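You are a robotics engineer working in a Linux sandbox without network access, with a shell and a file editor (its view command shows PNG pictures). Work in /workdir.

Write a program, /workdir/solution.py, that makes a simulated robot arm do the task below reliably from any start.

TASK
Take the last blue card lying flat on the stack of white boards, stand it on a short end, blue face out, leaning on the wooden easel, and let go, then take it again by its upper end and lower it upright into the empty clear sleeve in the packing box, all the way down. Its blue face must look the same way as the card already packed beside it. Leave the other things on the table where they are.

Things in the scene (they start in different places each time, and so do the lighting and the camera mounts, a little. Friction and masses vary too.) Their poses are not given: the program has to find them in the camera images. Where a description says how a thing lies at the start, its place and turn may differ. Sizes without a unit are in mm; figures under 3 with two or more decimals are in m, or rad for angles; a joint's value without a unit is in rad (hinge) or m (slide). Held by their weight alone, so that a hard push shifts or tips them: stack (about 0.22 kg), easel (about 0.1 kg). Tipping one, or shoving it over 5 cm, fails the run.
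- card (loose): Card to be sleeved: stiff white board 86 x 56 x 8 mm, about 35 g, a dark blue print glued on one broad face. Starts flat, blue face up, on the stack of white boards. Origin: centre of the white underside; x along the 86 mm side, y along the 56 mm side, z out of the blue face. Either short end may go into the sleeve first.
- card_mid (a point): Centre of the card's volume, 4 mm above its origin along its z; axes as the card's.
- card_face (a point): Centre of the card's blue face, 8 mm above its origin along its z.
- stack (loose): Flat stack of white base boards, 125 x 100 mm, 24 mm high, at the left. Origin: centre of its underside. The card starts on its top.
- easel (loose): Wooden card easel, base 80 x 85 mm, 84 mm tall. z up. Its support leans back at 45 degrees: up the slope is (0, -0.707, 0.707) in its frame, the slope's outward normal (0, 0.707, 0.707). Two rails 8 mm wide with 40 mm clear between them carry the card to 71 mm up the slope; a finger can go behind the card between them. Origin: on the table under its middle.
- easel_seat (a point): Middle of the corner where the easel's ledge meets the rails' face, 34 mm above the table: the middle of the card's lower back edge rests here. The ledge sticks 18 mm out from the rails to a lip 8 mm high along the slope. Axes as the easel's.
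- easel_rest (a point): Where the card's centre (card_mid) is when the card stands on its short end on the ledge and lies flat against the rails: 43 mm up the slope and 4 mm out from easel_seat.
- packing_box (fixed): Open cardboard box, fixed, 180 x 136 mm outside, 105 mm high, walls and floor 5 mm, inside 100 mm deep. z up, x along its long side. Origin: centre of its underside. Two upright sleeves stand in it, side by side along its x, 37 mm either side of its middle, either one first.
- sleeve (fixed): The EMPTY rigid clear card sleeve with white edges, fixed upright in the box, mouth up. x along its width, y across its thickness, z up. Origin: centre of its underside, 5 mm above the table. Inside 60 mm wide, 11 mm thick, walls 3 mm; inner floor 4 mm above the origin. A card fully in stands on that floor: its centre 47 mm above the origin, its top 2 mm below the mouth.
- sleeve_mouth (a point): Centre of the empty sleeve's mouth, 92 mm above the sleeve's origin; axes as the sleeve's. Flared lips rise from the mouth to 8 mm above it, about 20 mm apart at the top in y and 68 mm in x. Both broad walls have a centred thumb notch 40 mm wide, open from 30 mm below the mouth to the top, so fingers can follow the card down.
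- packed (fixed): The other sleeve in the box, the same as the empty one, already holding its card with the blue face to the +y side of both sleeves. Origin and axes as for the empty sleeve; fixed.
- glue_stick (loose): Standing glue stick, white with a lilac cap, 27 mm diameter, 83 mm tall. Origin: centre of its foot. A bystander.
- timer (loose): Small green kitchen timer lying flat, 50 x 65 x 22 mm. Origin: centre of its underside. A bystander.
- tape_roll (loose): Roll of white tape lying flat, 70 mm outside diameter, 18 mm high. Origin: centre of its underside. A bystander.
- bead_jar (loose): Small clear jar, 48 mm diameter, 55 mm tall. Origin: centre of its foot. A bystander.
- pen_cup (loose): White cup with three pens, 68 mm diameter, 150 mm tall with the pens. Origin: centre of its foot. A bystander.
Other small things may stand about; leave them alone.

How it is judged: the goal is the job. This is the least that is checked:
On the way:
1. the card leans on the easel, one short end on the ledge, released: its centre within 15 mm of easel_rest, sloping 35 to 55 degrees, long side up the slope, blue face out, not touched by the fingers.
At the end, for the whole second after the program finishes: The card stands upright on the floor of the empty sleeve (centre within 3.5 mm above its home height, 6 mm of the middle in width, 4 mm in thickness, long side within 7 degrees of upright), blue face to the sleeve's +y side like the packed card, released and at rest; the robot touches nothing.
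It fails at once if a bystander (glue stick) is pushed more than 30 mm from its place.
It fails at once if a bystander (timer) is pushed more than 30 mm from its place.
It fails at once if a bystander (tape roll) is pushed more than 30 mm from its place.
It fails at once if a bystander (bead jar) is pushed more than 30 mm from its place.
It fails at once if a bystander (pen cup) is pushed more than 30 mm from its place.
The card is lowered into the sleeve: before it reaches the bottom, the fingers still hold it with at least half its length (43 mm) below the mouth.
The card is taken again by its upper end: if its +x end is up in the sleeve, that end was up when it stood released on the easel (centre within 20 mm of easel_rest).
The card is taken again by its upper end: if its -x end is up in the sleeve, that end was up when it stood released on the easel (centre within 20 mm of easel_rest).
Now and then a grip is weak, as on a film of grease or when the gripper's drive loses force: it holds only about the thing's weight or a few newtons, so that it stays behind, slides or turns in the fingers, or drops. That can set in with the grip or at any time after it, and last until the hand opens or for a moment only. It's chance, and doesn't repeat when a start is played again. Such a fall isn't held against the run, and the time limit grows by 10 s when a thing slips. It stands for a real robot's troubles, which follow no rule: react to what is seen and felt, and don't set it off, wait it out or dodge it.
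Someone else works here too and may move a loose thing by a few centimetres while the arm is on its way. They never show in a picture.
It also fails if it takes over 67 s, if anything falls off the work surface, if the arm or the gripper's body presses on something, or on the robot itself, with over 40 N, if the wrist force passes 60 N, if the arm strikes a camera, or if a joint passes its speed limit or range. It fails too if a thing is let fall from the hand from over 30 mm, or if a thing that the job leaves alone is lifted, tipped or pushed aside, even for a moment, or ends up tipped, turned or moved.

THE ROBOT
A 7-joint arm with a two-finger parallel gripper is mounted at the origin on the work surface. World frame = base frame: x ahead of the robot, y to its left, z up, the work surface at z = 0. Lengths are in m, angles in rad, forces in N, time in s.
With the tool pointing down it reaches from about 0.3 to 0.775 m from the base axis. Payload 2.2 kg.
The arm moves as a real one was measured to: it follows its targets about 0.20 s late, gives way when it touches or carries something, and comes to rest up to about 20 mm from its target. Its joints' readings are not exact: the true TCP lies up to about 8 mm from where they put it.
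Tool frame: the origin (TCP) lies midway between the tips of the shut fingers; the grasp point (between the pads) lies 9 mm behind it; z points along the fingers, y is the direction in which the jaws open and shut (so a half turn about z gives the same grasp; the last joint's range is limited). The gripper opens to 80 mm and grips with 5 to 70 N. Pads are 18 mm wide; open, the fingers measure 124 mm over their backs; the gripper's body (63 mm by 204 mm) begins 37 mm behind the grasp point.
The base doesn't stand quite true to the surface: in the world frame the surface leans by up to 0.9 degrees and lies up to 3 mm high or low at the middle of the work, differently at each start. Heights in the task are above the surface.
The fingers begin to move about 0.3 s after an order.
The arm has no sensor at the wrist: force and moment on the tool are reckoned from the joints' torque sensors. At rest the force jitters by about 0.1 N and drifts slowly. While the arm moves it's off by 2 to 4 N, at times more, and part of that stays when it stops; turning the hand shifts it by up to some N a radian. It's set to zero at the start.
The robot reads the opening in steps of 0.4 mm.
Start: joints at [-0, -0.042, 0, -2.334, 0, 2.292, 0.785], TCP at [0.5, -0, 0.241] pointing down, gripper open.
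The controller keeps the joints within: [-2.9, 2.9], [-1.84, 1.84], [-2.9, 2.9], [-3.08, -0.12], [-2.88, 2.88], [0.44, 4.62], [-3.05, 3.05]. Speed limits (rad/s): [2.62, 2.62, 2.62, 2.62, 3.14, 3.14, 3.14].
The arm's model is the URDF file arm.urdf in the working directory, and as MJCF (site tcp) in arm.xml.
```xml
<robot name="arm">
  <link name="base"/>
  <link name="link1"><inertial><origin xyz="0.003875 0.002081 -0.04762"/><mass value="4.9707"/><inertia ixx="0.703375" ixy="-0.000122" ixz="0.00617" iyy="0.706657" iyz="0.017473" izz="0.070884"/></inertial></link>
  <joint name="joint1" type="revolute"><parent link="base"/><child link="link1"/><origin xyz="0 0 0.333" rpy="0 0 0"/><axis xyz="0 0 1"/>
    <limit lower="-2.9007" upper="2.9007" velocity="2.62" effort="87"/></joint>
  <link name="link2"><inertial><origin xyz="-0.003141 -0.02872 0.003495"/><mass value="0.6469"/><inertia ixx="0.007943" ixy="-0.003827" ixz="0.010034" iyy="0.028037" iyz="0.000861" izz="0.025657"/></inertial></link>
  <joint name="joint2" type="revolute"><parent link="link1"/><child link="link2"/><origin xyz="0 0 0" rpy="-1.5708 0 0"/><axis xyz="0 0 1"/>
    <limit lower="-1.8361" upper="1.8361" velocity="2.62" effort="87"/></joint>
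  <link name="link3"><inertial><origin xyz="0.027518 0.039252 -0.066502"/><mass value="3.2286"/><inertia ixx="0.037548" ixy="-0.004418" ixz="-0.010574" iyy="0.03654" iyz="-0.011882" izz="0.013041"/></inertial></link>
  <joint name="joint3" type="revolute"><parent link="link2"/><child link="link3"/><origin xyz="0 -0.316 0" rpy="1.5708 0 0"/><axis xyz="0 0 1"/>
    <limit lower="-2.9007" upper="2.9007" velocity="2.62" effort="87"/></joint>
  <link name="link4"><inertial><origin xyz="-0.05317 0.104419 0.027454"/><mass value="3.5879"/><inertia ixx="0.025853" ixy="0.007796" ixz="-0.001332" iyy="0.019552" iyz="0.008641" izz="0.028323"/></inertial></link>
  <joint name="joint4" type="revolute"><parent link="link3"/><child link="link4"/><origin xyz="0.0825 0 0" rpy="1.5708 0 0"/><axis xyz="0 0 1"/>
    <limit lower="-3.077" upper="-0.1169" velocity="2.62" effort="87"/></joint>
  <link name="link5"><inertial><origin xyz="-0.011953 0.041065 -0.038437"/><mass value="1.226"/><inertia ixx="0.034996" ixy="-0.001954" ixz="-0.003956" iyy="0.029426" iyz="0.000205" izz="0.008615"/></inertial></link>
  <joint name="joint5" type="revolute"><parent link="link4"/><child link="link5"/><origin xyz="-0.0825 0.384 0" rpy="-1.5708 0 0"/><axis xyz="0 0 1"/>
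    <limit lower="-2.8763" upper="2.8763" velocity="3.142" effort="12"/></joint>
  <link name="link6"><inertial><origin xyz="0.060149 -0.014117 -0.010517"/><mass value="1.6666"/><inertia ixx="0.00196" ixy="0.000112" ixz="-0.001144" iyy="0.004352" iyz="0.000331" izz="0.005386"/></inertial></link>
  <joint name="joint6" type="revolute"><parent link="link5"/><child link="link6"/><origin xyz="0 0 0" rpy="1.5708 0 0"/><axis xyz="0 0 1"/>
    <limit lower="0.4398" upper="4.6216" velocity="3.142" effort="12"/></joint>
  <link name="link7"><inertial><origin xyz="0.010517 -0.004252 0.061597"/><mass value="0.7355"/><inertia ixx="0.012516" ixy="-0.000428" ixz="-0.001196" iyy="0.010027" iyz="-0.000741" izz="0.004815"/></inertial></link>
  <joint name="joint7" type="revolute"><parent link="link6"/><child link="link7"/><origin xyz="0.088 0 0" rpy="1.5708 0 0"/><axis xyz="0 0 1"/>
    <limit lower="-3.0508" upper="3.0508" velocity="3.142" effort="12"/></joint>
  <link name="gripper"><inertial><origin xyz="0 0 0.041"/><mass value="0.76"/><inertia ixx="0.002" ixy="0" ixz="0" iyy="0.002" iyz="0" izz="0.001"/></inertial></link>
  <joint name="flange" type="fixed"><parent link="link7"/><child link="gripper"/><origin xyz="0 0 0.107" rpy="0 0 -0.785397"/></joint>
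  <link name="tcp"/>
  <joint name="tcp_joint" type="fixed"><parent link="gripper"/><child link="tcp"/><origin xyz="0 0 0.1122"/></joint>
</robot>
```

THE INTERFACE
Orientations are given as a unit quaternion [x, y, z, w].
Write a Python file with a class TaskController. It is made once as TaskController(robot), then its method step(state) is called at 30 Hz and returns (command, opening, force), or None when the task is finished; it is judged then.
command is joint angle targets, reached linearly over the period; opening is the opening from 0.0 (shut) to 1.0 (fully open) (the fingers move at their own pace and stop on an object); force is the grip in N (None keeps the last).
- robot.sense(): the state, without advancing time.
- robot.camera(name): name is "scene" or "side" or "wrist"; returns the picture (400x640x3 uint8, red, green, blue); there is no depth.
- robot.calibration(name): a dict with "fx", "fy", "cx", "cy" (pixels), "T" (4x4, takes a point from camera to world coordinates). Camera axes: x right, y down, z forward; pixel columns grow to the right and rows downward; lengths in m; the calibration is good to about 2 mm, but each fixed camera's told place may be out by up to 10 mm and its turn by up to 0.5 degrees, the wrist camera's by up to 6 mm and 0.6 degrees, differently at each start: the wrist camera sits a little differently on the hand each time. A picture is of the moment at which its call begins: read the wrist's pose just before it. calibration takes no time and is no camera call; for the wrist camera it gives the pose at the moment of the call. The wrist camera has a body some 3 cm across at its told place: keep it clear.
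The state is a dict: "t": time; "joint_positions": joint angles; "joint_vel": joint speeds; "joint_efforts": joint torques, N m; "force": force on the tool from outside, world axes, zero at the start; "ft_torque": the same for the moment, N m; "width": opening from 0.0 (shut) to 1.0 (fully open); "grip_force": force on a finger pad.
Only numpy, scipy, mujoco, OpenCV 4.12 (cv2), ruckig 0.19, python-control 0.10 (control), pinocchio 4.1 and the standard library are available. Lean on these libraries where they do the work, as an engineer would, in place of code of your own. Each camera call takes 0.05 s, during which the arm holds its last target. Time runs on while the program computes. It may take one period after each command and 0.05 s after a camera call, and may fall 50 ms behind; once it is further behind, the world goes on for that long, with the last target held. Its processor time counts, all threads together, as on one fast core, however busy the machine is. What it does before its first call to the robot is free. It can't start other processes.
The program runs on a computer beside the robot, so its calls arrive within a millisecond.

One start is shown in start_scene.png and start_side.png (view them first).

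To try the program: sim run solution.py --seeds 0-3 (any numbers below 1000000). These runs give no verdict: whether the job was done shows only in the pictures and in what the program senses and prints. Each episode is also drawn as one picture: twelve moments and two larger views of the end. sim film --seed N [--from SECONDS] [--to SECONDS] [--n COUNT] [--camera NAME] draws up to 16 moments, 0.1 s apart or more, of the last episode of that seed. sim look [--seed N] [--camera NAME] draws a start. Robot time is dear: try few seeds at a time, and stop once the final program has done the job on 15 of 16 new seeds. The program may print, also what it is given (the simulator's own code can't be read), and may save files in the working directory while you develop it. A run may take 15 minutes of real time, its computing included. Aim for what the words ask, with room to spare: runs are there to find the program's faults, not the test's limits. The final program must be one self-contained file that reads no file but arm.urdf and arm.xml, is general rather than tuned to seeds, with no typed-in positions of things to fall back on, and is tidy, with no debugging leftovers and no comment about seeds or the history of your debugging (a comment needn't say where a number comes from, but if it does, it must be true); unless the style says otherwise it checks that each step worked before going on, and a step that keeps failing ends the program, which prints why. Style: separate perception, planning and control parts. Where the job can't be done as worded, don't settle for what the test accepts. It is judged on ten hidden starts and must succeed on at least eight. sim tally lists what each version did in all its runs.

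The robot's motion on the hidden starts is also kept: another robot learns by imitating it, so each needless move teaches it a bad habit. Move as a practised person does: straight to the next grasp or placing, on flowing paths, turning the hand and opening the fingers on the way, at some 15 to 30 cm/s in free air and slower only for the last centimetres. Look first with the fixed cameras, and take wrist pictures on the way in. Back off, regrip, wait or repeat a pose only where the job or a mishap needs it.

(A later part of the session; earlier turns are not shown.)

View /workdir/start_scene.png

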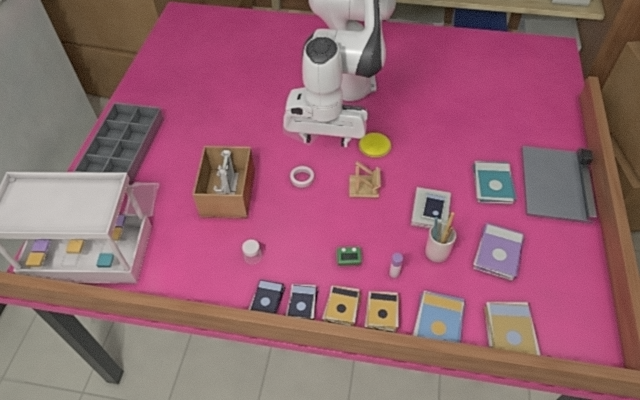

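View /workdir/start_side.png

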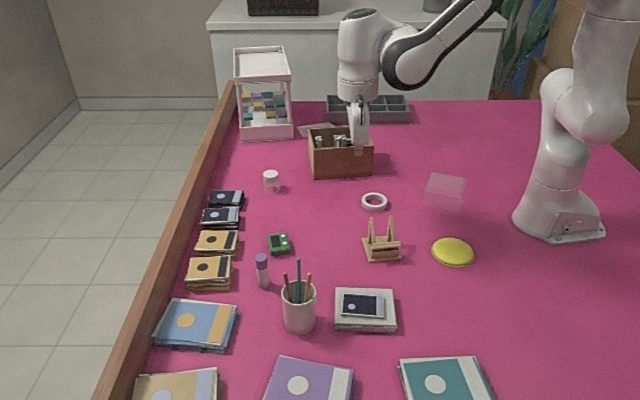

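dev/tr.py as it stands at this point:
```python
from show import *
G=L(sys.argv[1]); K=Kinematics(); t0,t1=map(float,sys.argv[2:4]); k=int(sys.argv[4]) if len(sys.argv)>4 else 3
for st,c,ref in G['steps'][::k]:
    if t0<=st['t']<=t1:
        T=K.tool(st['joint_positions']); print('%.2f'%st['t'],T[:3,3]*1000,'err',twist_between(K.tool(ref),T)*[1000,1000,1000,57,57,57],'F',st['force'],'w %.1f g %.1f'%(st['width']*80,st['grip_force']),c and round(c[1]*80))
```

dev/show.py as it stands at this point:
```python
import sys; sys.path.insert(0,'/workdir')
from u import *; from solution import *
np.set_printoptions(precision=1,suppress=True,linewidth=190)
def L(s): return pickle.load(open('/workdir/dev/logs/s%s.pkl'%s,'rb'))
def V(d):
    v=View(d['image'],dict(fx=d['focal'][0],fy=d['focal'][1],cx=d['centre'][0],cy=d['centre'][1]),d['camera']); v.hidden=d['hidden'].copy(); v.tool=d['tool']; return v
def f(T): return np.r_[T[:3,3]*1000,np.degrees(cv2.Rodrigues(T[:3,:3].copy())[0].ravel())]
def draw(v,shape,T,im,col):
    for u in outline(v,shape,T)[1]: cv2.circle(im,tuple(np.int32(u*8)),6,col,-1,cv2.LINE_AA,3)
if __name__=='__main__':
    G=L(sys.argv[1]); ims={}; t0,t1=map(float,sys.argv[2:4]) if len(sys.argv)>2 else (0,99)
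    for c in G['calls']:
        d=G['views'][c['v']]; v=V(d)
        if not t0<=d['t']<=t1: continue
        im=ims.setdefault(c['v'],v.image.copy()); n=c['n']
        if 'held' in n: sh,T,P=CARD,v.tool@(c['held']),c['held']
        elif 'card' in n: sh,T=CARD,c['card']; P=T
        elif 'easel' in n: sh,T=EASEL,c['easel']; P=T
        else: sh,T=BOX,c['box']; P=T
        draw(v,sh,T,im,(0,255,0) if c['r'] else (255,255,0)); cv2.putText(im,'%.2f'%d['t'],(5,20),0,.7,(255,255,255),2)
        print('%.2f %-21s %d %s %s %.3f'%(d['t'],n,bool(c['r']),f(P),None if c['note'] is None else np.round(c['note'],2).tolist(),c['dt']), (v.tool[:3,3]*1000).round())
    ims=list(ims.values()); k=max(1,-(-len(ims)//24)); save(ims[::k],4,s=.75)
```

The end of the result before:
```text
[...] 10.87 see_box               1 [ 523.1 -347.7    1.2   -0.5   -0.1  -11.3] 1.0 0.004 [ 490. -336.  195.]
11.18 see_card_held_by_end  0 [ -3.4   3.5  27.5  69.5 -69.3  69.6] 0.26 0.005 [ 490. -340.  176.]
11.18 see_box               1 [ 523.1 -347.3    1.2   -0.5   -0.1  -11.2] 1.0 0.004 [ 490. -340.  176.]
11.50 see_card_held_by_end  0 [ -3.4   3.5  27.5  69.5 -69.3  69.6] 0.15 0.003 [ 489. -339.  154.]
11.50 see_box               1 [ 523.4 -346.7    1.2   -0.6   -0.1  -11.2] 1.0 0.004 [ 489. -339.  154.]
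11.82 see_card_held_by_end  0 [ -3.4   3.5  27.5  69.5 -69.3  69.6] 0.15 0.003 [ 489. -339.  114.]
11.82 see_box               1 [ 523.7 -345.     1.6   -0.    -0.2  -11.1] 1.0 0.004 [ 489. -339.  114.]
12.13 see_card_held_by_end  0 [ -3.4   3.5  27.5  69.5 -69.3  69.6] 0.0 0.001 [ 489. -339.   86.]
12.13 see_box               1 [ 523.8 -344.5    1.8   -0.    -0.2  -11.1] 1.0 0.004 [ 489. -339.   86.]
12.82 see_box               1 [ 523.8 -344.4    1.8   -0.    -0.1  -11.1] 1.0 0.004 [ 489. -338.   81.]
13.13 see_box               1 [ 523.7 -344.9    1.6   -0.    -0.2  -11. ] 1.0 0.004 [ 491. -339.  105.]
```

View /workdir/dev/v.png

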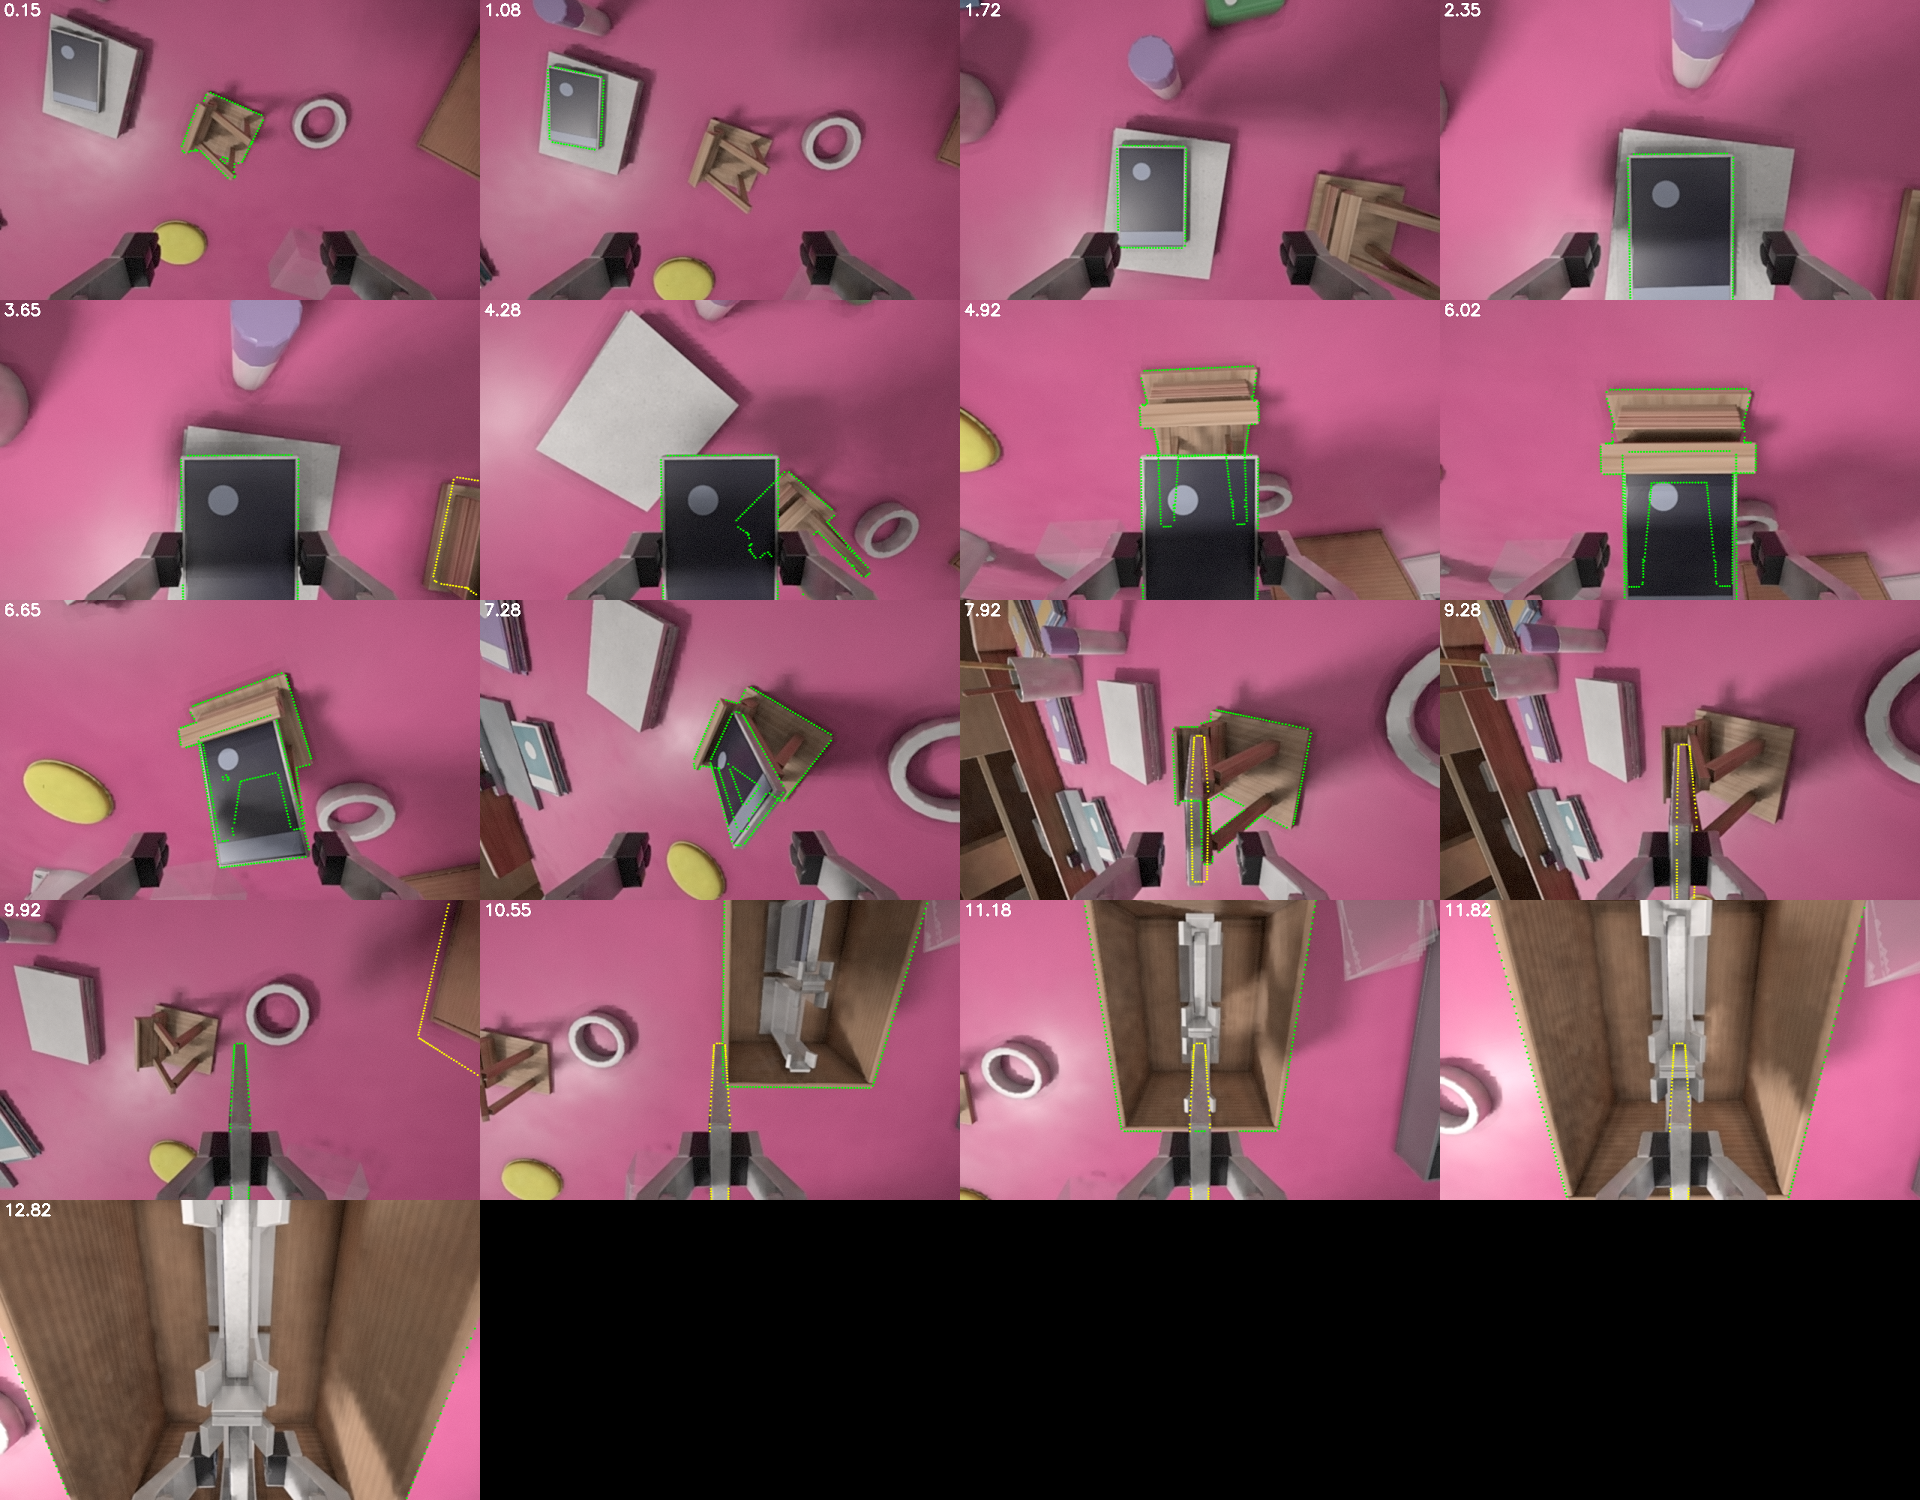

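```bash
cd /workdir; tail -3 dev/last.txt; python dev/tr.py 0 0 20 3; cp $(grep -o '/workdir/pics/.*png' dev/last.txt) dev/a.png
```

View /workdir/dev/a.png

```text
    log 13030
seed 0 drawn, picture: /workdir/pics/film_35_0.png
1 run
0.00 [498.4   0.  237.6] err [0. 0. 0. 0. 0. 0.] F [0. 0. 0.] w 79.8 g 0.0 80
0.68 [498.4   0.  237.6] err [-0. -0.  0.  0.  0.  0.] F [-0.1 -0.5  0.1] w 79.8 g 0.0 80
0.83 [499.7   4.3 233.8] err [-0.6 -1.2  0.5  0.   0.2  0. ] F [-1.  -0.4  2.1] w 79.8 g 0.0 80
0.93 [504.4  17.1 223.7] err [-0.8 -2.5  1.3 -0.   0.3 -0. ] F [-0.9 -2.2  0.5] w 79.8 g 0.0 80
1.03 [511.2  39.  207.1] err [ -3.6 -10.8   7.9   0.2   1.3   0.7] F [-0.7  0.   0.4] w 79.8 g 0.0 80
1.18 [520.3  72.9 181.3] err [-1.   2.3 -2.2  0.1  0.2 -0.1] F [-0.5  1.1 -1.1] w 79.8 g 0.0 80
1.28 [527.2  91.7 166.7] err [-0.7  0.2 -1.2 -0.   0.2 -0.1] F [-0.8 -0.3 -0.3] w 79.8 g 0.0 80
1.43 [539.  121.1 146.2] err [ 1.6 -2.4  1.2 -0.2 -0.1 -0.4] F [ 0.7 -1.2  0.8] w 79.8 g 0.0 80
1.53 [544.1 142.9 131.5] err [ 1.  -1.3  0.7 -0.1 -0.  -0.3] F [-0.9 -0.1 -0.8] w 79.8 g 0.0 80
1.63 [547.6 161.  118.6] err [ 0.5 -0.4  0.3 -0.1  0.  -0.3] F [ 1.2 -0.5  0.2] w 79.8 g 0.0 80
1.78 [551.7 178.6  98.7] err [ 0.2 -0.4  0.3 -0.1  0.  -0.2] F [0.4 0.2 1.5] w 79.8 g 0.0 80
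1.88 [554.4 187.7  84.1] err [ 0.1 -1.5  0.5 -0.1  0.  -0.2] F [ 1.1 -0.9 -0.3] w 79.8 g 0.0 80
1.98 [556.6 197.1  70.6] err [-0.  -4.7  6.  -0.1  0.2 -0.1] F [ 1.9 -0.1 -1.1] w 79.8 g 0.0 80
2.13 [557.2 204.8  56.3] err [ 0.2  0.  -0.1 -0.1 -0.  -0.2] F [ 1.5  0.9 -1.2] w 79.8 g 0.0 80
2.23 [556.9 205.   50.2] err [-0.1  0.  -0.1 -0.1  0.  -0.1] F [-0.1  0.2  0.1] w 79.8 g 0.0 80
2.38 [556.6 203.9  41.4] err [-0.  -1.   0.1 -0.1  0.  -0.1] F [ 0.6  0.5 -0.4] w 79.8 g 0.0 80
2.48 [556.2 203.5  35.8] err [ 0.  -1.2 -0.2 -0.1  0.1 -0.1] F [ 1.5 -0.9 -1.3] w 79.8 g 0.0 80
2.58 [556.3 203.8  33.5] err [ 0.4 -0.8  0.4 -0.  -0.  -0.1] F [ 1.  -0.8  2.3] w 79.8 g 1.0 0
2.68 [556.4 203.8  33.7] err [ 0.8 -0.7  1.2 -0.1 -0.1 -0.1] F [ 1.1 -1.   1.6] w 79.8 g 0.7 0
2.78 [556.4 203.8  33.7] err [ 0.8 -0.7  1.2 -0.1 -0.1 -0.1] F [ 1.  -0.9  1.2] w 79.8 g 0.7 0
2.88 [556.4 203.9  33.7] err [ 0.8 -0.6  1.2 -0.1 -0.1 -0.1] F [1.9 0.3 1.3] w 79.0 g 0.7 0
2.98 [556.4 204.4  33.8] err [ 0.8 -0.1  1.3  0.  -0.1 -0. ] F [2.4 1.  1.1] w 70.9 g 0.5 0
3.08 [556.4 204.4  33.8] err [ 0.8 -0.   1.3  0.  -0.1 -0. ] F [2.8 0.8 0.5] w 60.9 g 0.4 0
3.18 [556.4 204.4  33.8] err [ 0.8 -0.   1.3  0.  -0.1 -0. ] F [ 2.5 -0.4  0.9] w 55.1 g 25.6 0
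3.28 [556.4 204.5  33.9] err [ 0.8 -0.   0.2  0.  -0.1 -0. ] F [ 2.5 -0.2  0.5] w 54.8 g 25.5 0
3.43 [555.3 204.   38.4] err [-0.3 -0.6 -2.3 -0.1  0.1 -0. ] F [ 0.4 -0.3 -3.8] w 54.8 g 25.0 0
3.53 [555.  204.1  51. ] err [-0.7 -0.3 -4.3 -0.1  0.2 -0. ] F [ 0.7  0.9 -3.1] w 54.8 g 25.0 0
3.68 [553.8 199.8  75.2] err [ 0.1  0.1 -1.7 -0.1  0.2  0.1] F [ 1.2  1.4 -1.3] w 54.8 g 25.0 0
3.78 [551.  190.3  85.6] err [ 0.8 -0.6 -0.2 -0.1 -0.1 -0.2] F [ 0.8  1.2 -0.7] w 54.8 g 25.0 0
3.88 [545.9 178.4  91.6] err [-0.1 -1.7 -1.4 -0.2  0.2  0.2] F [ 1.5 -0.  -1.6] w 54.8 g 25.0 0
4.03 [538.3 161.4 101.5] err [-0.7 -1.5 -2.5 -0.1  0.5  0.6] F [-1.4  0.2 -2.1] w 54.8 g 25.0 0
4.13 [533.7 150.2 109.8] err [-0.  -0.5 -2.2 -0.   0.2  0.4] F [-1.   0.6 -2.2] w 54.8 g 25.0 0
4.23 [527.6 137.5 118.4] err [ 3.   6.3 -4.9  0.8 -1.6 -2.9] F [-2.4 -0.6 -1.9] w 54.8 g 25.0 0
4.38 [517.4 116.  126.7] err [-0.1 -0.1  0.3  0.   0.2  0.5] F [-3.5  0.7 -1.4] w 54.8 g 25.0 0
4.48 [509.8  98.3 125.6] err [ 0.1 -0.2  0.5 -0.   0.1  0.5] F [-4.4  1.5 -0.6] w 54.8 g 25.0 0
4.63 [497.6  69.2 120.7] err [-0.4 -1.4 -0.6 -0.2  0.4  0.8] F [-5.5 -0.2 -2.1] w 54.8 g 25.0 0
4.73 [490.1  51.4 117.6] err [-0.2 -0.6 -1.2  0.1  0.3  0.4] F [-4.8 -1.3 -1.7] w 54.8 g 25.0 0
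4.83 [483.3  35.2 113.9] err [-0.3 -0.3 -1.3  0.1  0.2  0.4] F [-5.9 -1.8 -1.1] w 54.8 g 25.0 0
4.98 [477.9  22.3 101.5] err [-0.6 -0.5 -1.  -0.   0.2  0.3] F [-5.8 -3.7 -0.2] w 54.8 g 25.0 0
5.08 [477.2  20.3  91.4] err [-0.5 -0.6 -1.2  0.1  0.1  0.1] F [-6.9 -2.1 -1.5] w 54.8 g 25.0 0
5.18 [478.8  21.6  84.7] err [-0.4 -1.2  2.   0.2 -0.  -0.1] F [-7.9 -3.6 -0.5] w 54.8 g 25.0 0
5.33 [481.7  25.3  78.1] err [ 1.1  0.7 -0.1  0.  -0.2 -0.1] F [-7.1 -1.5 -2.2] w 54.8 g 25.0 0
5.43 [481.7  26.5  75.2] err [ 0.7  0.8 -0.5  0.1 -0.1 -0. ] F [-6.4 -3.5 -1.4] w 54.8 g 25.0 72
5.53 [481.1  26.1  74.6] err [ 0.3  0.1 -0.4 -0.  -0.  -0. ] F [-5.9 -3.2 -1.5] w 54.8 g 25.0 72
5.63 [480.9  26.   74.6] err [ 0.2 -0.1 -0.4 -0.   0.  -0. ] F [-6.3 -2.4 -1.4] w 54.8 g 25.0 72
5.73 [480.9  26.   74.6] err [ 0.2 -0.1 -0.4 -0.   0.  -0. ] F [-5.9 -3.  -1.1] w 54.8 g 25.0 72
5.83 [480.9  26.   74.6] err [ 0.2 -0.1 -0.4 -0.  -0.  -0. ] F [-6.1 -2.6 -1.1] w 60.9 g 0.0 72
5.93 [480.9  26.   74.6] err [ 0.2 -0.1 -0.4 -0.  -0.  -0. ] F [-6.  -2.6 -1. ] w 69.8 g 0.0 72
6.08 [481.5  27.1  77.3] err [ 0.2 -0.3 -0.9  0.1 -0.1 -0. ] F [-6.6 -1.4 -3.1] w 71.7 g 0.0 72
6.18 [483.1  30.1  84.6] err [ 0.3 -0.6 -1.4  0.1 -0.1 -0.1] F [-6.1 -2.7 -2.6] w 72.1 g 0.0 72
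6.28 [484.5  33.9  94.7] err [ 1.1  0.4 -3.7 -1.2  0.1  2. ] F [-6.2 -0.7 -1.4] w 72.1 g 0.0 72
6.43 [483.7  31.1 104.4] err [ 1.5 -0.6  1.1 -0.1 -0.1 -0. ] F [-4.2 -1.  -1.1] w 72.1 g 0.0 72
6.53 [482.1  27.5 107.9] err [ 1.2 -1.4  0.4 -0.  -0.1 -0.4] F [-4.9 -1.  -0.9] w 72.1 g 0.0 72
6.68 [479.5  23.9 113. ] err [ 0.5 -0.4 -0.7  0.2 -0.  -0.9] F [-3.6  0.8 -1. ] w 72.1 g 0.0 72
6.78 [478.3  20.4 117.3] err [ 0.7 -0.9 -0.5 -0.1  0.  -0.4] F [-4.2 -0.6  0.6] w 72.1 g 0.0 72
6.88 [477.   18.  121.7] err [ 0.7 -0.1 -0.2 -0.1  0.1 -0.4] F [-0.9  0.4  1. ] w 72.1 g 0.0 36
7.03 [474.8  13.2 128. ] err [ 0.8 -0.   0.3  0.2  0.  -0.7] F [-1.3  0.2  0.7] w 72.1 g 0.0 36
7.13 [472.6   8.1 130.2] err [ 0.5 -1.1  0.5 -0.1  0.1 -0.4] F [-0.6  0.9  2.3] w 72.1 g 0.0 36
7.23 [469.6   2.8 129. ] err [ 1.8  2.2  1.4 -2.3  0.4  3.2] F [0.7 1.5 1.9] w 69.8 g 0.0 36
7.38 [463.8  -7.8 123.9] err [-0.4 -2.  -1.  -0.1  0.1 -0.4] F [ 1.6 -1.7  2.5] w 56.3 g 0.0 36
7.48 [459.8 -13.1 120.4] err [-0.7 -1.8 -0.8 -0.1  0.2 -0.3] F [ 0.7 -1.5  3.9] w 46.7 g 0.0 36
7.63 [456.7 -14.  109.9] err [-0.9 -0.5 -0.7  0.   0.2 -0.2] F [-0.4 -1.8  3.6] w 36.6 g 0.0 36
7.73 [456.7  -9.9 101.1] err [-2.   0.3 -1.6  0.   0.3 -0.2] F [ 0.3 -1.1  2.7] w 36.2 g 0.0 36
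7.83 [459.9  -5.4  95.6] err [-0.9  0.1 -1.1 -0.2  0.2  0.1] F [ 1.  -1.6  4.6] w 35.9 g 0.0 36
7.98 [465.2   1.8  88.6] err [ 1.1 -0.1  0.2 -0.3  0.   0. ] F [ 1.1 -1.9  4.5] w 35.9 g 0.0 36
8.08 [466.6   5.7  83.7] err [ 0.8 -0.1 -0.3 -0.2  0.1  0. ] F [ 1.5 -0.8  3.5] w 35.9 g 0.0 36
8.18 [466.5   7.2  81.1] err [-0.1 -0.4 -0.9 -0.2  0.1  0. ] F [ 1.3 -2.1  3.6] w 35.9 g 0.0 0
8.28 [466.5   7.1  81. ] err [-0.2 -0.8 -0.7 -0.2  0.1  0. ] F [ 0.5 -2.5  4.6] w 35.9 g 0.0 0
8.38 [466.5   7.1  81. ] err [-0.2 -0.8 -0.6 -0.2  0.1  0. ] F [ 0.3 -2.6  4.9] w 35.9 g 0.0 0
8.48 [466.5   7.1  81. ] err [-0.2 -0.8 -0.6 -0.2  0.1  0. ] F [ 0.6 -2.6  4.9] w 34.7 g 0.0 0
8.58 [466.5   7.1  81. ] err [-0.2 -0.8 -0.6 -0.2  0.1  0. ] F [ 0.6 -2.4  4.7] w 27.0 g 0.0 0
8.68 [466.5   7.1  81. ] err [-0.2 -0.8 -0.6 -0.2  0.1  0. ] F [ 0.4 -2.5  4.6] w 17.0 g 0.0 0
8.78 [467.7   8.7  83.7] err [ 1.   0.8  2.1  0.2 -0.2  0.1] F [ 1.4 -1.4  4.6] w 7.7 g 25.1 0
8.88 [467.9   8.2  83.9] err [ 1.2  0.3  2.2  0.  -0.2  0.1] F [ 1.  -0.7  3.3] w 7.7 g 25.0 0
9.03 [466.5   6.6  84.6] err [ 0.3 -0.2 -0.4 -0.2  0.   0. ] F [ 1.  -2.5  2.2] w 7.7 g 25.0 0
9.13 [464.5   3.4  90.2] err [-0.7 -0.3 -3.2 -0.2  0.2  0.1] F [ 0.7 -0.4  0.8] w 7.7 g 25.0 0
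9.23 [463.2  -3.6 103.4] err [ -0.4   2.9 -11.9   1.7  -0.4  -0.5] F [ 0.6 -1.3 -0.1] w 7.7 g 25.0 0
9.38 [465.7 -17.1 133.6] err [ 2.  -1.  -0.  -0.3 -0.1 -0.1] F [ 1.4 -0.3  1.2] w 7.7 g 25.0 0
9.48 [466.1 -25.  152.6] err [ 1.8  0.7  1.1 -0.2 -0.1  0. ] F [2.2 0.3 1.2] w 7.7 g 25.0 0
9.63 [465.  -43.1 172.6] err [-0.2 -0.1 -0.4 -0.4  0.2  0.2] F [-0.1  0.9  1.2] w 7.7 g 25.0 0
9.73 [465.5 -62.9 181.1] err [-0.6  0.3 -0.7 -0.1  0.1 -0.1] F [0.8 1.9 0.6] w 7.7 g 25.0 0
9.83 [466.4 -88.9 187.8] err [-0.5 -0.4 -0.8 -0.1  0.1  0.1] F [1.5 1.1 0.1] w 7.7 g 25.0 0
9.98 [ 468.4 -129.7  198.1] err [ 0.2 -1.9 -0.4 -0.4  0.2  0.1] F [ 1.2 -0.6 -0.8] w 7.7 g 25.0 0
10.08 [ 469.7 -154.   203.6] err [ 0.6  0.  -0.4 -0.1  0.1  0. ] F [0.5 2.5 0.6] w 7.7 g 25.0 0
10.18 [ 470.6 -179.4  205.5] err [ 0.2 14.4 -0.3  0.3  0.  -0.1] F [0.3 1.9 0.1] w 7.7 g 25.0 0
10.33 [ 471.  -221.7  203. ] err [-0.4 -1.1 -1.1 -0.1  0.2  0.1] F [ 0.3  0.4 -1.5] w 7.7 g 25.0 0
10.43 [ 472.8 -248.4  201.3] err [-0.6 -1.  -1.  -0.   0.1  0. ] F [ 0.1 -0.1 -2.6] w 7.7 g 25.0 0
10.58 [ 480.7 -287.1  200.4] err [ 0.8  0.1  0.3 -0.   0.   0.1] F [ 0.5  1.2 -0.6] w 7.7 g 25.0 0
10.68 [ 486.3 -312.3  199.3] err [ 1.1  0.7  0.5 -0.   0.   0.1] F [ 1.5  0.2 -0.6] w 7.7 g 25.0 0
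10.78 [ 489.7 -331.8  196.7] err [ 0.8  0.4  0.3 -0.   0.1  0.1] F [ 1.2 -1.   0. ] w 7.7 g 25.0 0
10.93 [ 490.4 -340.2  188.4] err [-0.1  0.4 -0.7  0.   0.2  0.1] F [-0.4 -0.2 -2.3] w 7.7 g 25.0 0
11.03 [ 490.9 -339.8  182.5] err [ 0.4  0.9 -0.7  0.   0.2  0.1] F [ 0.3  0.3 -0.8] w 7.7 g 25.0 0
11.13 [ 490.5 -339.6  176.2] err [0.2 0.9 2.  0.1 0.1 0. ] F [-0.  -0.1  0.1] w 7.7 g 25.0 0
11.28 [ 489.2 -339.7  166.9] err [-0.7  0.5 -1.3  0.   0.2 -0.1] F [ 0.2  0.1 -1.1] w 7.7 g 25.0 0
11.38 [ 488.9 -339.6  160.4] err [-0.8  0.4 -0.8  0.   0.2 -0. ] F [0.1 1.1 0.9] w 7.7 g 25.0 0
11.53 [ 489.2 -339.2  144.5] err [-0.5  0.7 -0.7  0.1  0.1  0. ] F [0.8 0.4 1.2] w 7.7 g 25.0 0
11.63 [ 489.1 -339.1  131.1] err [-0.6  0.9 -1.2  0.1  0.2  0. ] F [-0.1 -0.5 -0. ] w 7.7 g 25.0 0
11.73 [ 489.4 -339.3  118.3] err [-0.4  0.7 -1.   0.1  0.2  0. ] F [ 0.1 -0.9 -0.1] w 7.7 g 25.0 0
11.88 [ 489.4 -339.3   99.7] err [-0.6  0.5 -1.   0.1  0.2  0. ] F [ 1.1 -0.9  0.2] w 7.7 g 25.0 0
11.98 [ 489.3 -339.    90.6] err [-0.7  0.6 -1.4  0.1  0.2  0. ] F [-0.1 -1.  -1.2] w 7.7 g 25.0 0
12.08 [ 489.4 -338.7   85.9] err [-0.7  0.5  1.1 -0.   0.2  0. ] F [-0.2  0.6  0.6] w 7.7 g 25.0 0
12.23 [ 489.4 -338.5   81.8] err [-0.7  0.4 -0.1  0.1  0.1  0. ] F [-0.2  0.3  0.1] w 7.7 g 25.0 24
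12.33 [ 489.4 -338.5   80.8] err [-0.9  0.2 -0.3  0.   0.1  0. ] F [-0.6  1.4  0. ] w 7.7 g 25.0 24
12.43 [ 489.4 -338.5   80.8] err [-0.9 -0.  -0.3  0.   0.1  0. ] F [-0.5  1.2 -0.3] w 7.7 g 25.0 24
12.53 [ 489.4 -338.5   80.8] err [-0.9 -0.1 -0.3  0.   0.1  0. ] F [ 0.2  1.1 -0.1] w 7.7 g 25.0 24
12.63 [ 489.4 -338.5   80.8] err [-0.9 -0.1 -0.3  0.   0.1  0. ] F [0.3 1.  0.1] w 13.9 g 0.0 24
12.73 [ 489.4 -338.5   80.8] err [-0.9 -0.1 -0.3  0.   0.1  0. ] F [0.5 1.1 0.1] w 22.0 g 0.0 24
12.88 [ 489.7 -338.5   83.6] err [-0.5 -0.2 -1.1  0.   0.1  0. ] F [ 0.1  0.4 -0.9] w 23.9 g 0.0 24
12.98 [ 490.3 -338.5   91.6] err [-0.  -0.1 -2.   0.   0.1  0. ] F [ 0.4  0.2 -2.5] w 23.9 g 0.0 24
13.08 [ 490.7 -338.5  105. ] err [ 0.6 -0.2 -7.6 -0.   0.1 -0. ] F [ 0.8  0.6 -0.4] w 23.9 g 0.0 24
13.23 [ 490.8 -338.3  126.2] err [ 0.8 -0.   0.8 -0.   0.  -0. ] F [ 0.2 -0.1 -0.6] w 23.9 g 0.0 24
13.33 [ 490.6 -337.9  136.6] err [0.6 0.3 3.8 0.  0.  0. ] F [-1.4  0.6 -0. ] w 23.9 g 0.0 None
```

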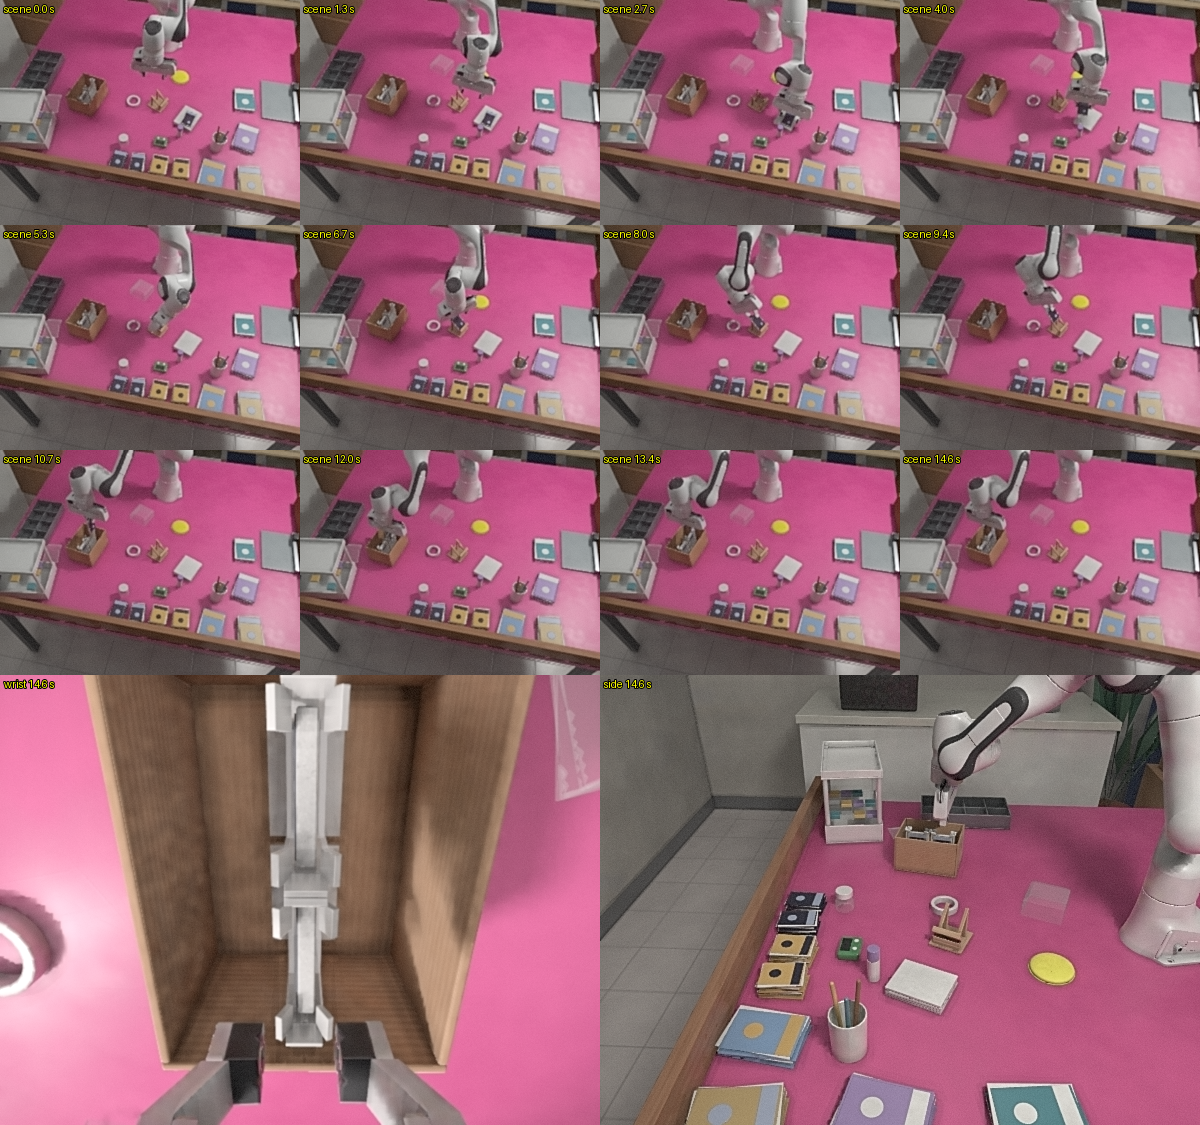

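```bash
cd /workdir; cat > dev/z.py <<'E'
from show import *
G=L(sys.argv[1]); ims=[]
for c in G['calls']:
    d=G['views'][c['v']]
    if c['n']=='see_card_on_easel': print(d['t'],f(inv(c['easel']@SEAT)@c['card']))
    if c['n']=='see_card_held_by_end' or (c['n']=='see_card_on_easel' and d['t']>7.5): ims.append(d['image'][150:,270:370])
save(ims[:14],7,'dev/a.png',2.7)
E
python dev/z.py 0
```

View /workdir/dev/a.png

```text
6.0167 [ -0.5  42.7  -1.9   0.5   1.  -89.8]
6.3333 [ -0.3  43.   -3.1   0.1   0.5 -90. ]
6.65 [  1.1  42.5  -3.6   0.6   0.8 -89.9]
6.9667 [  1.8  40.7  -3.5  -0.1   0.4 -90.1]
7.2833 [  2.7  37.3  -2.7   0.2   0.4 -90.1]
7.6 [  2.7  37.3  -2.7   0.2   0.4 -90.1]
7.9167 [  2.7  37.3  -2.7   0.2   0.4 -90.1]
```

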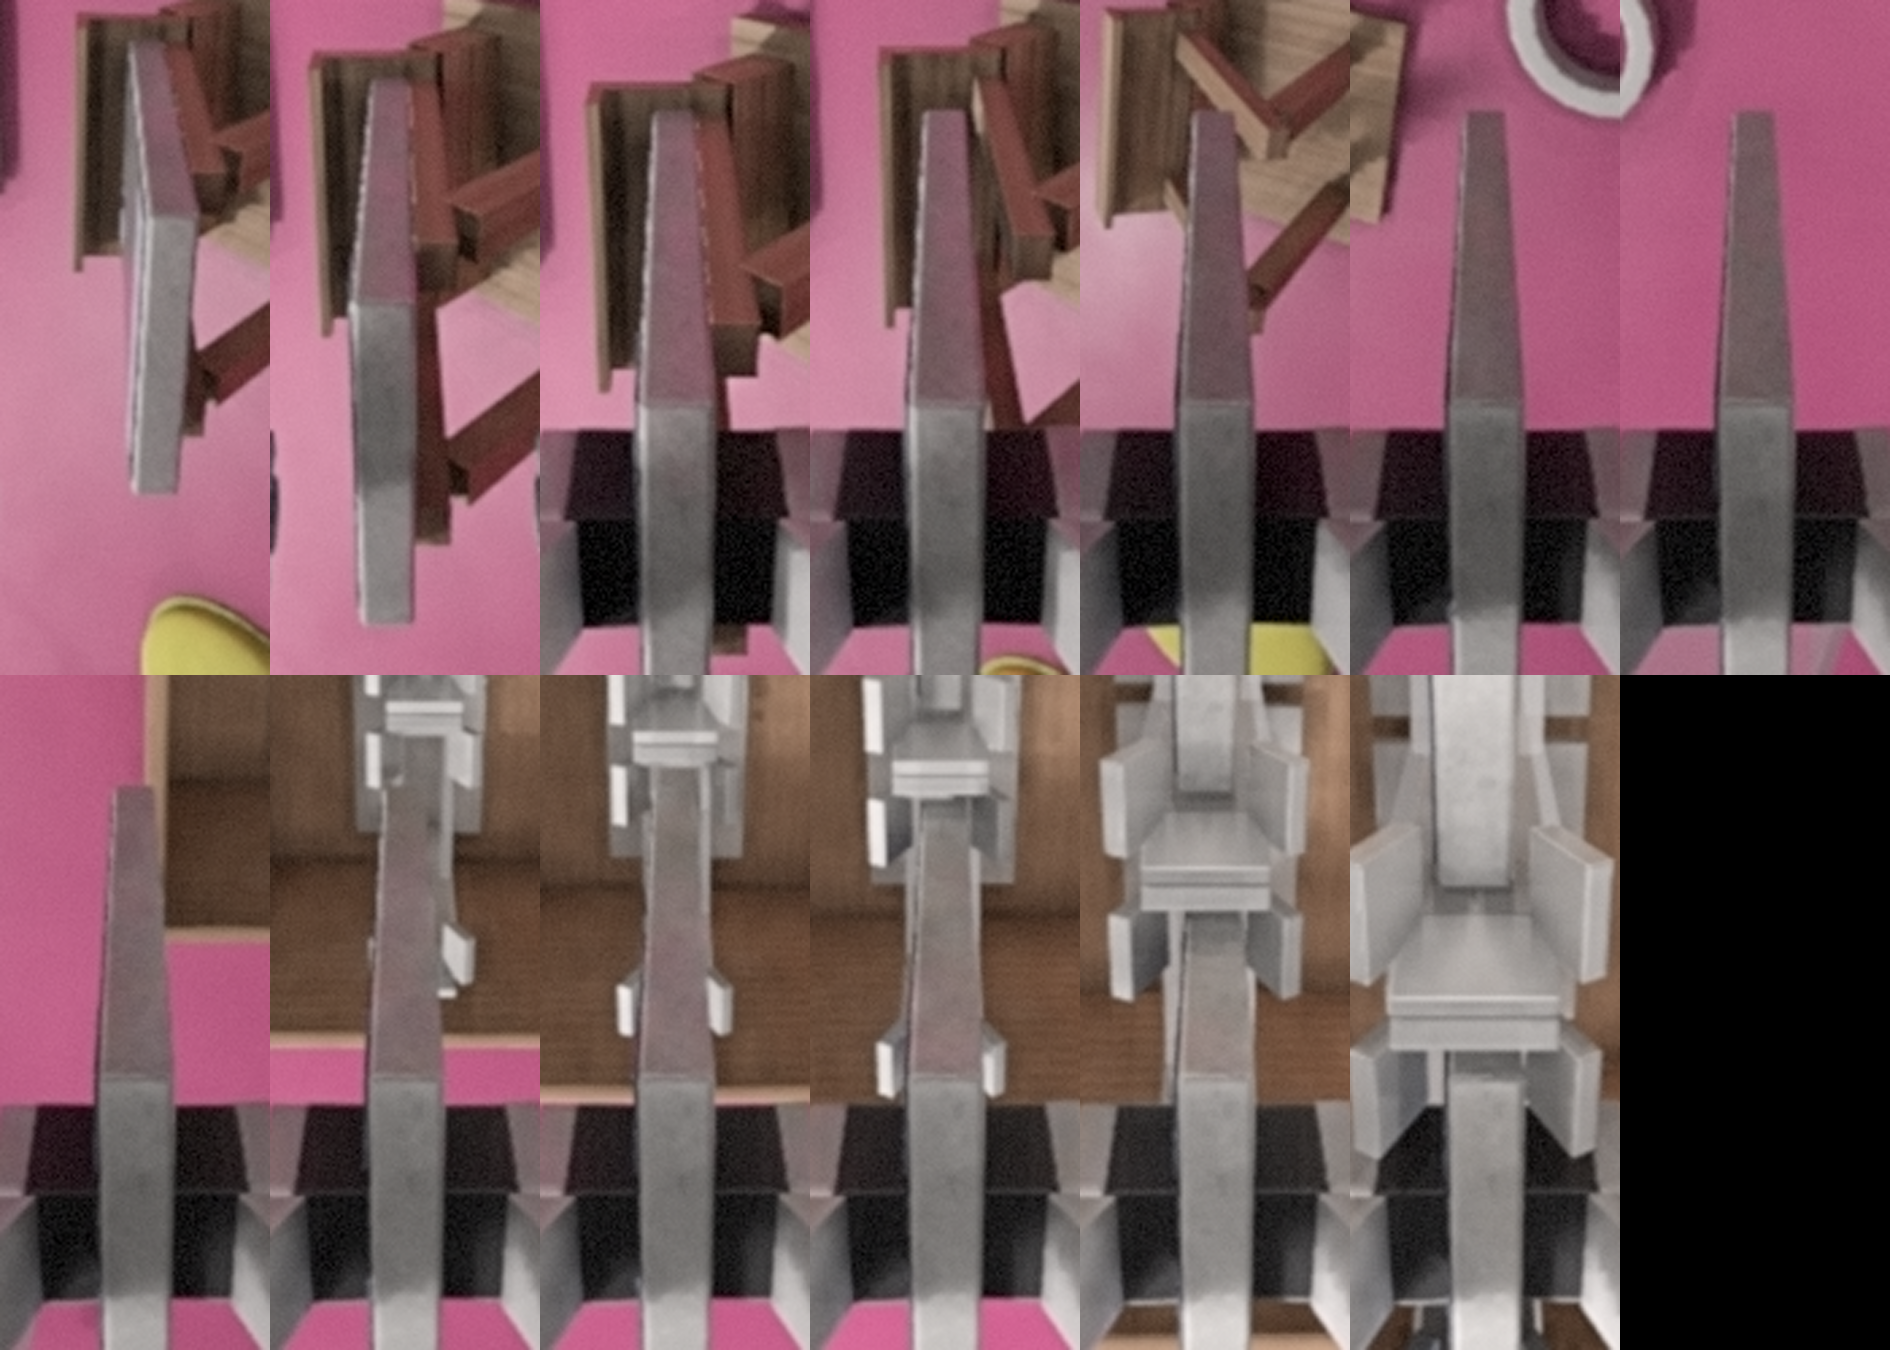

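```bash
cd /workdir; cat > dev/z2.py <<'E'
from show import *
G=L(0)
for c in G['calls']:
    if c['n']=='see_card_held_flat' and G['views'][c['v']]['t']>4.2:
        v=V(G['views'][c['v']]); T=v.tool@c['held']@pose(.008*Z); n=600
        r=v.rectified(v.image[...,0].astype(np.float32),T,n,.0001); g=v.rectified(v.image[...,1].astype(np.float32),T,n,.0001)
        def e(p,a,b):
            d=abs(np.gradient(cv2.GaussianBlur(p[None],(0,0),2)[0]))[n+int(a*10):n+int(b*10)]; return round(a+d.argmax()/10,1)
        py=lambda im: im[:,n+320:n+380].mean(1); px=lambda im: im[n-200:n-50].mean(0)
        print('y',e(py(g),-31,-27.4),e(py(r),-27.3,-24),e(py(r),24,27.3),e(py(g),27.4,31),'x',e(px(r),-31,-27),e(px(r),39,42.3),e(px(g),42.5,47), 'circle',e(r[n+63:n+103].mean(0),12,17),e(r[n+63:n+103].mean(0),27,33),e(r[:,n+203:n+243].mean(1),-2,3),e(r[:,n+203:n+243].mean(1),13,19))
E
python dev/z2.py
```

```text
y -28.0 -26.5 26.4 28.1 x -27.5 41.5 43.3 circle 14.8 29.1 0.8 15.3
y -28.1 -26.5 26.4 28.4 x -27.3 41.5 43.3 circle 14.8 29.1 0.9 15.3
y -28.2 -26.5 26.4 28.3 x -27.5 41.5 43.3 circle 14.7 29.1 0.9 15.3
y -28.1 -26.5 26.5 28.3 x -27.6 41.5 46.5 circle 14.7 29.1 0.9 15.3
```

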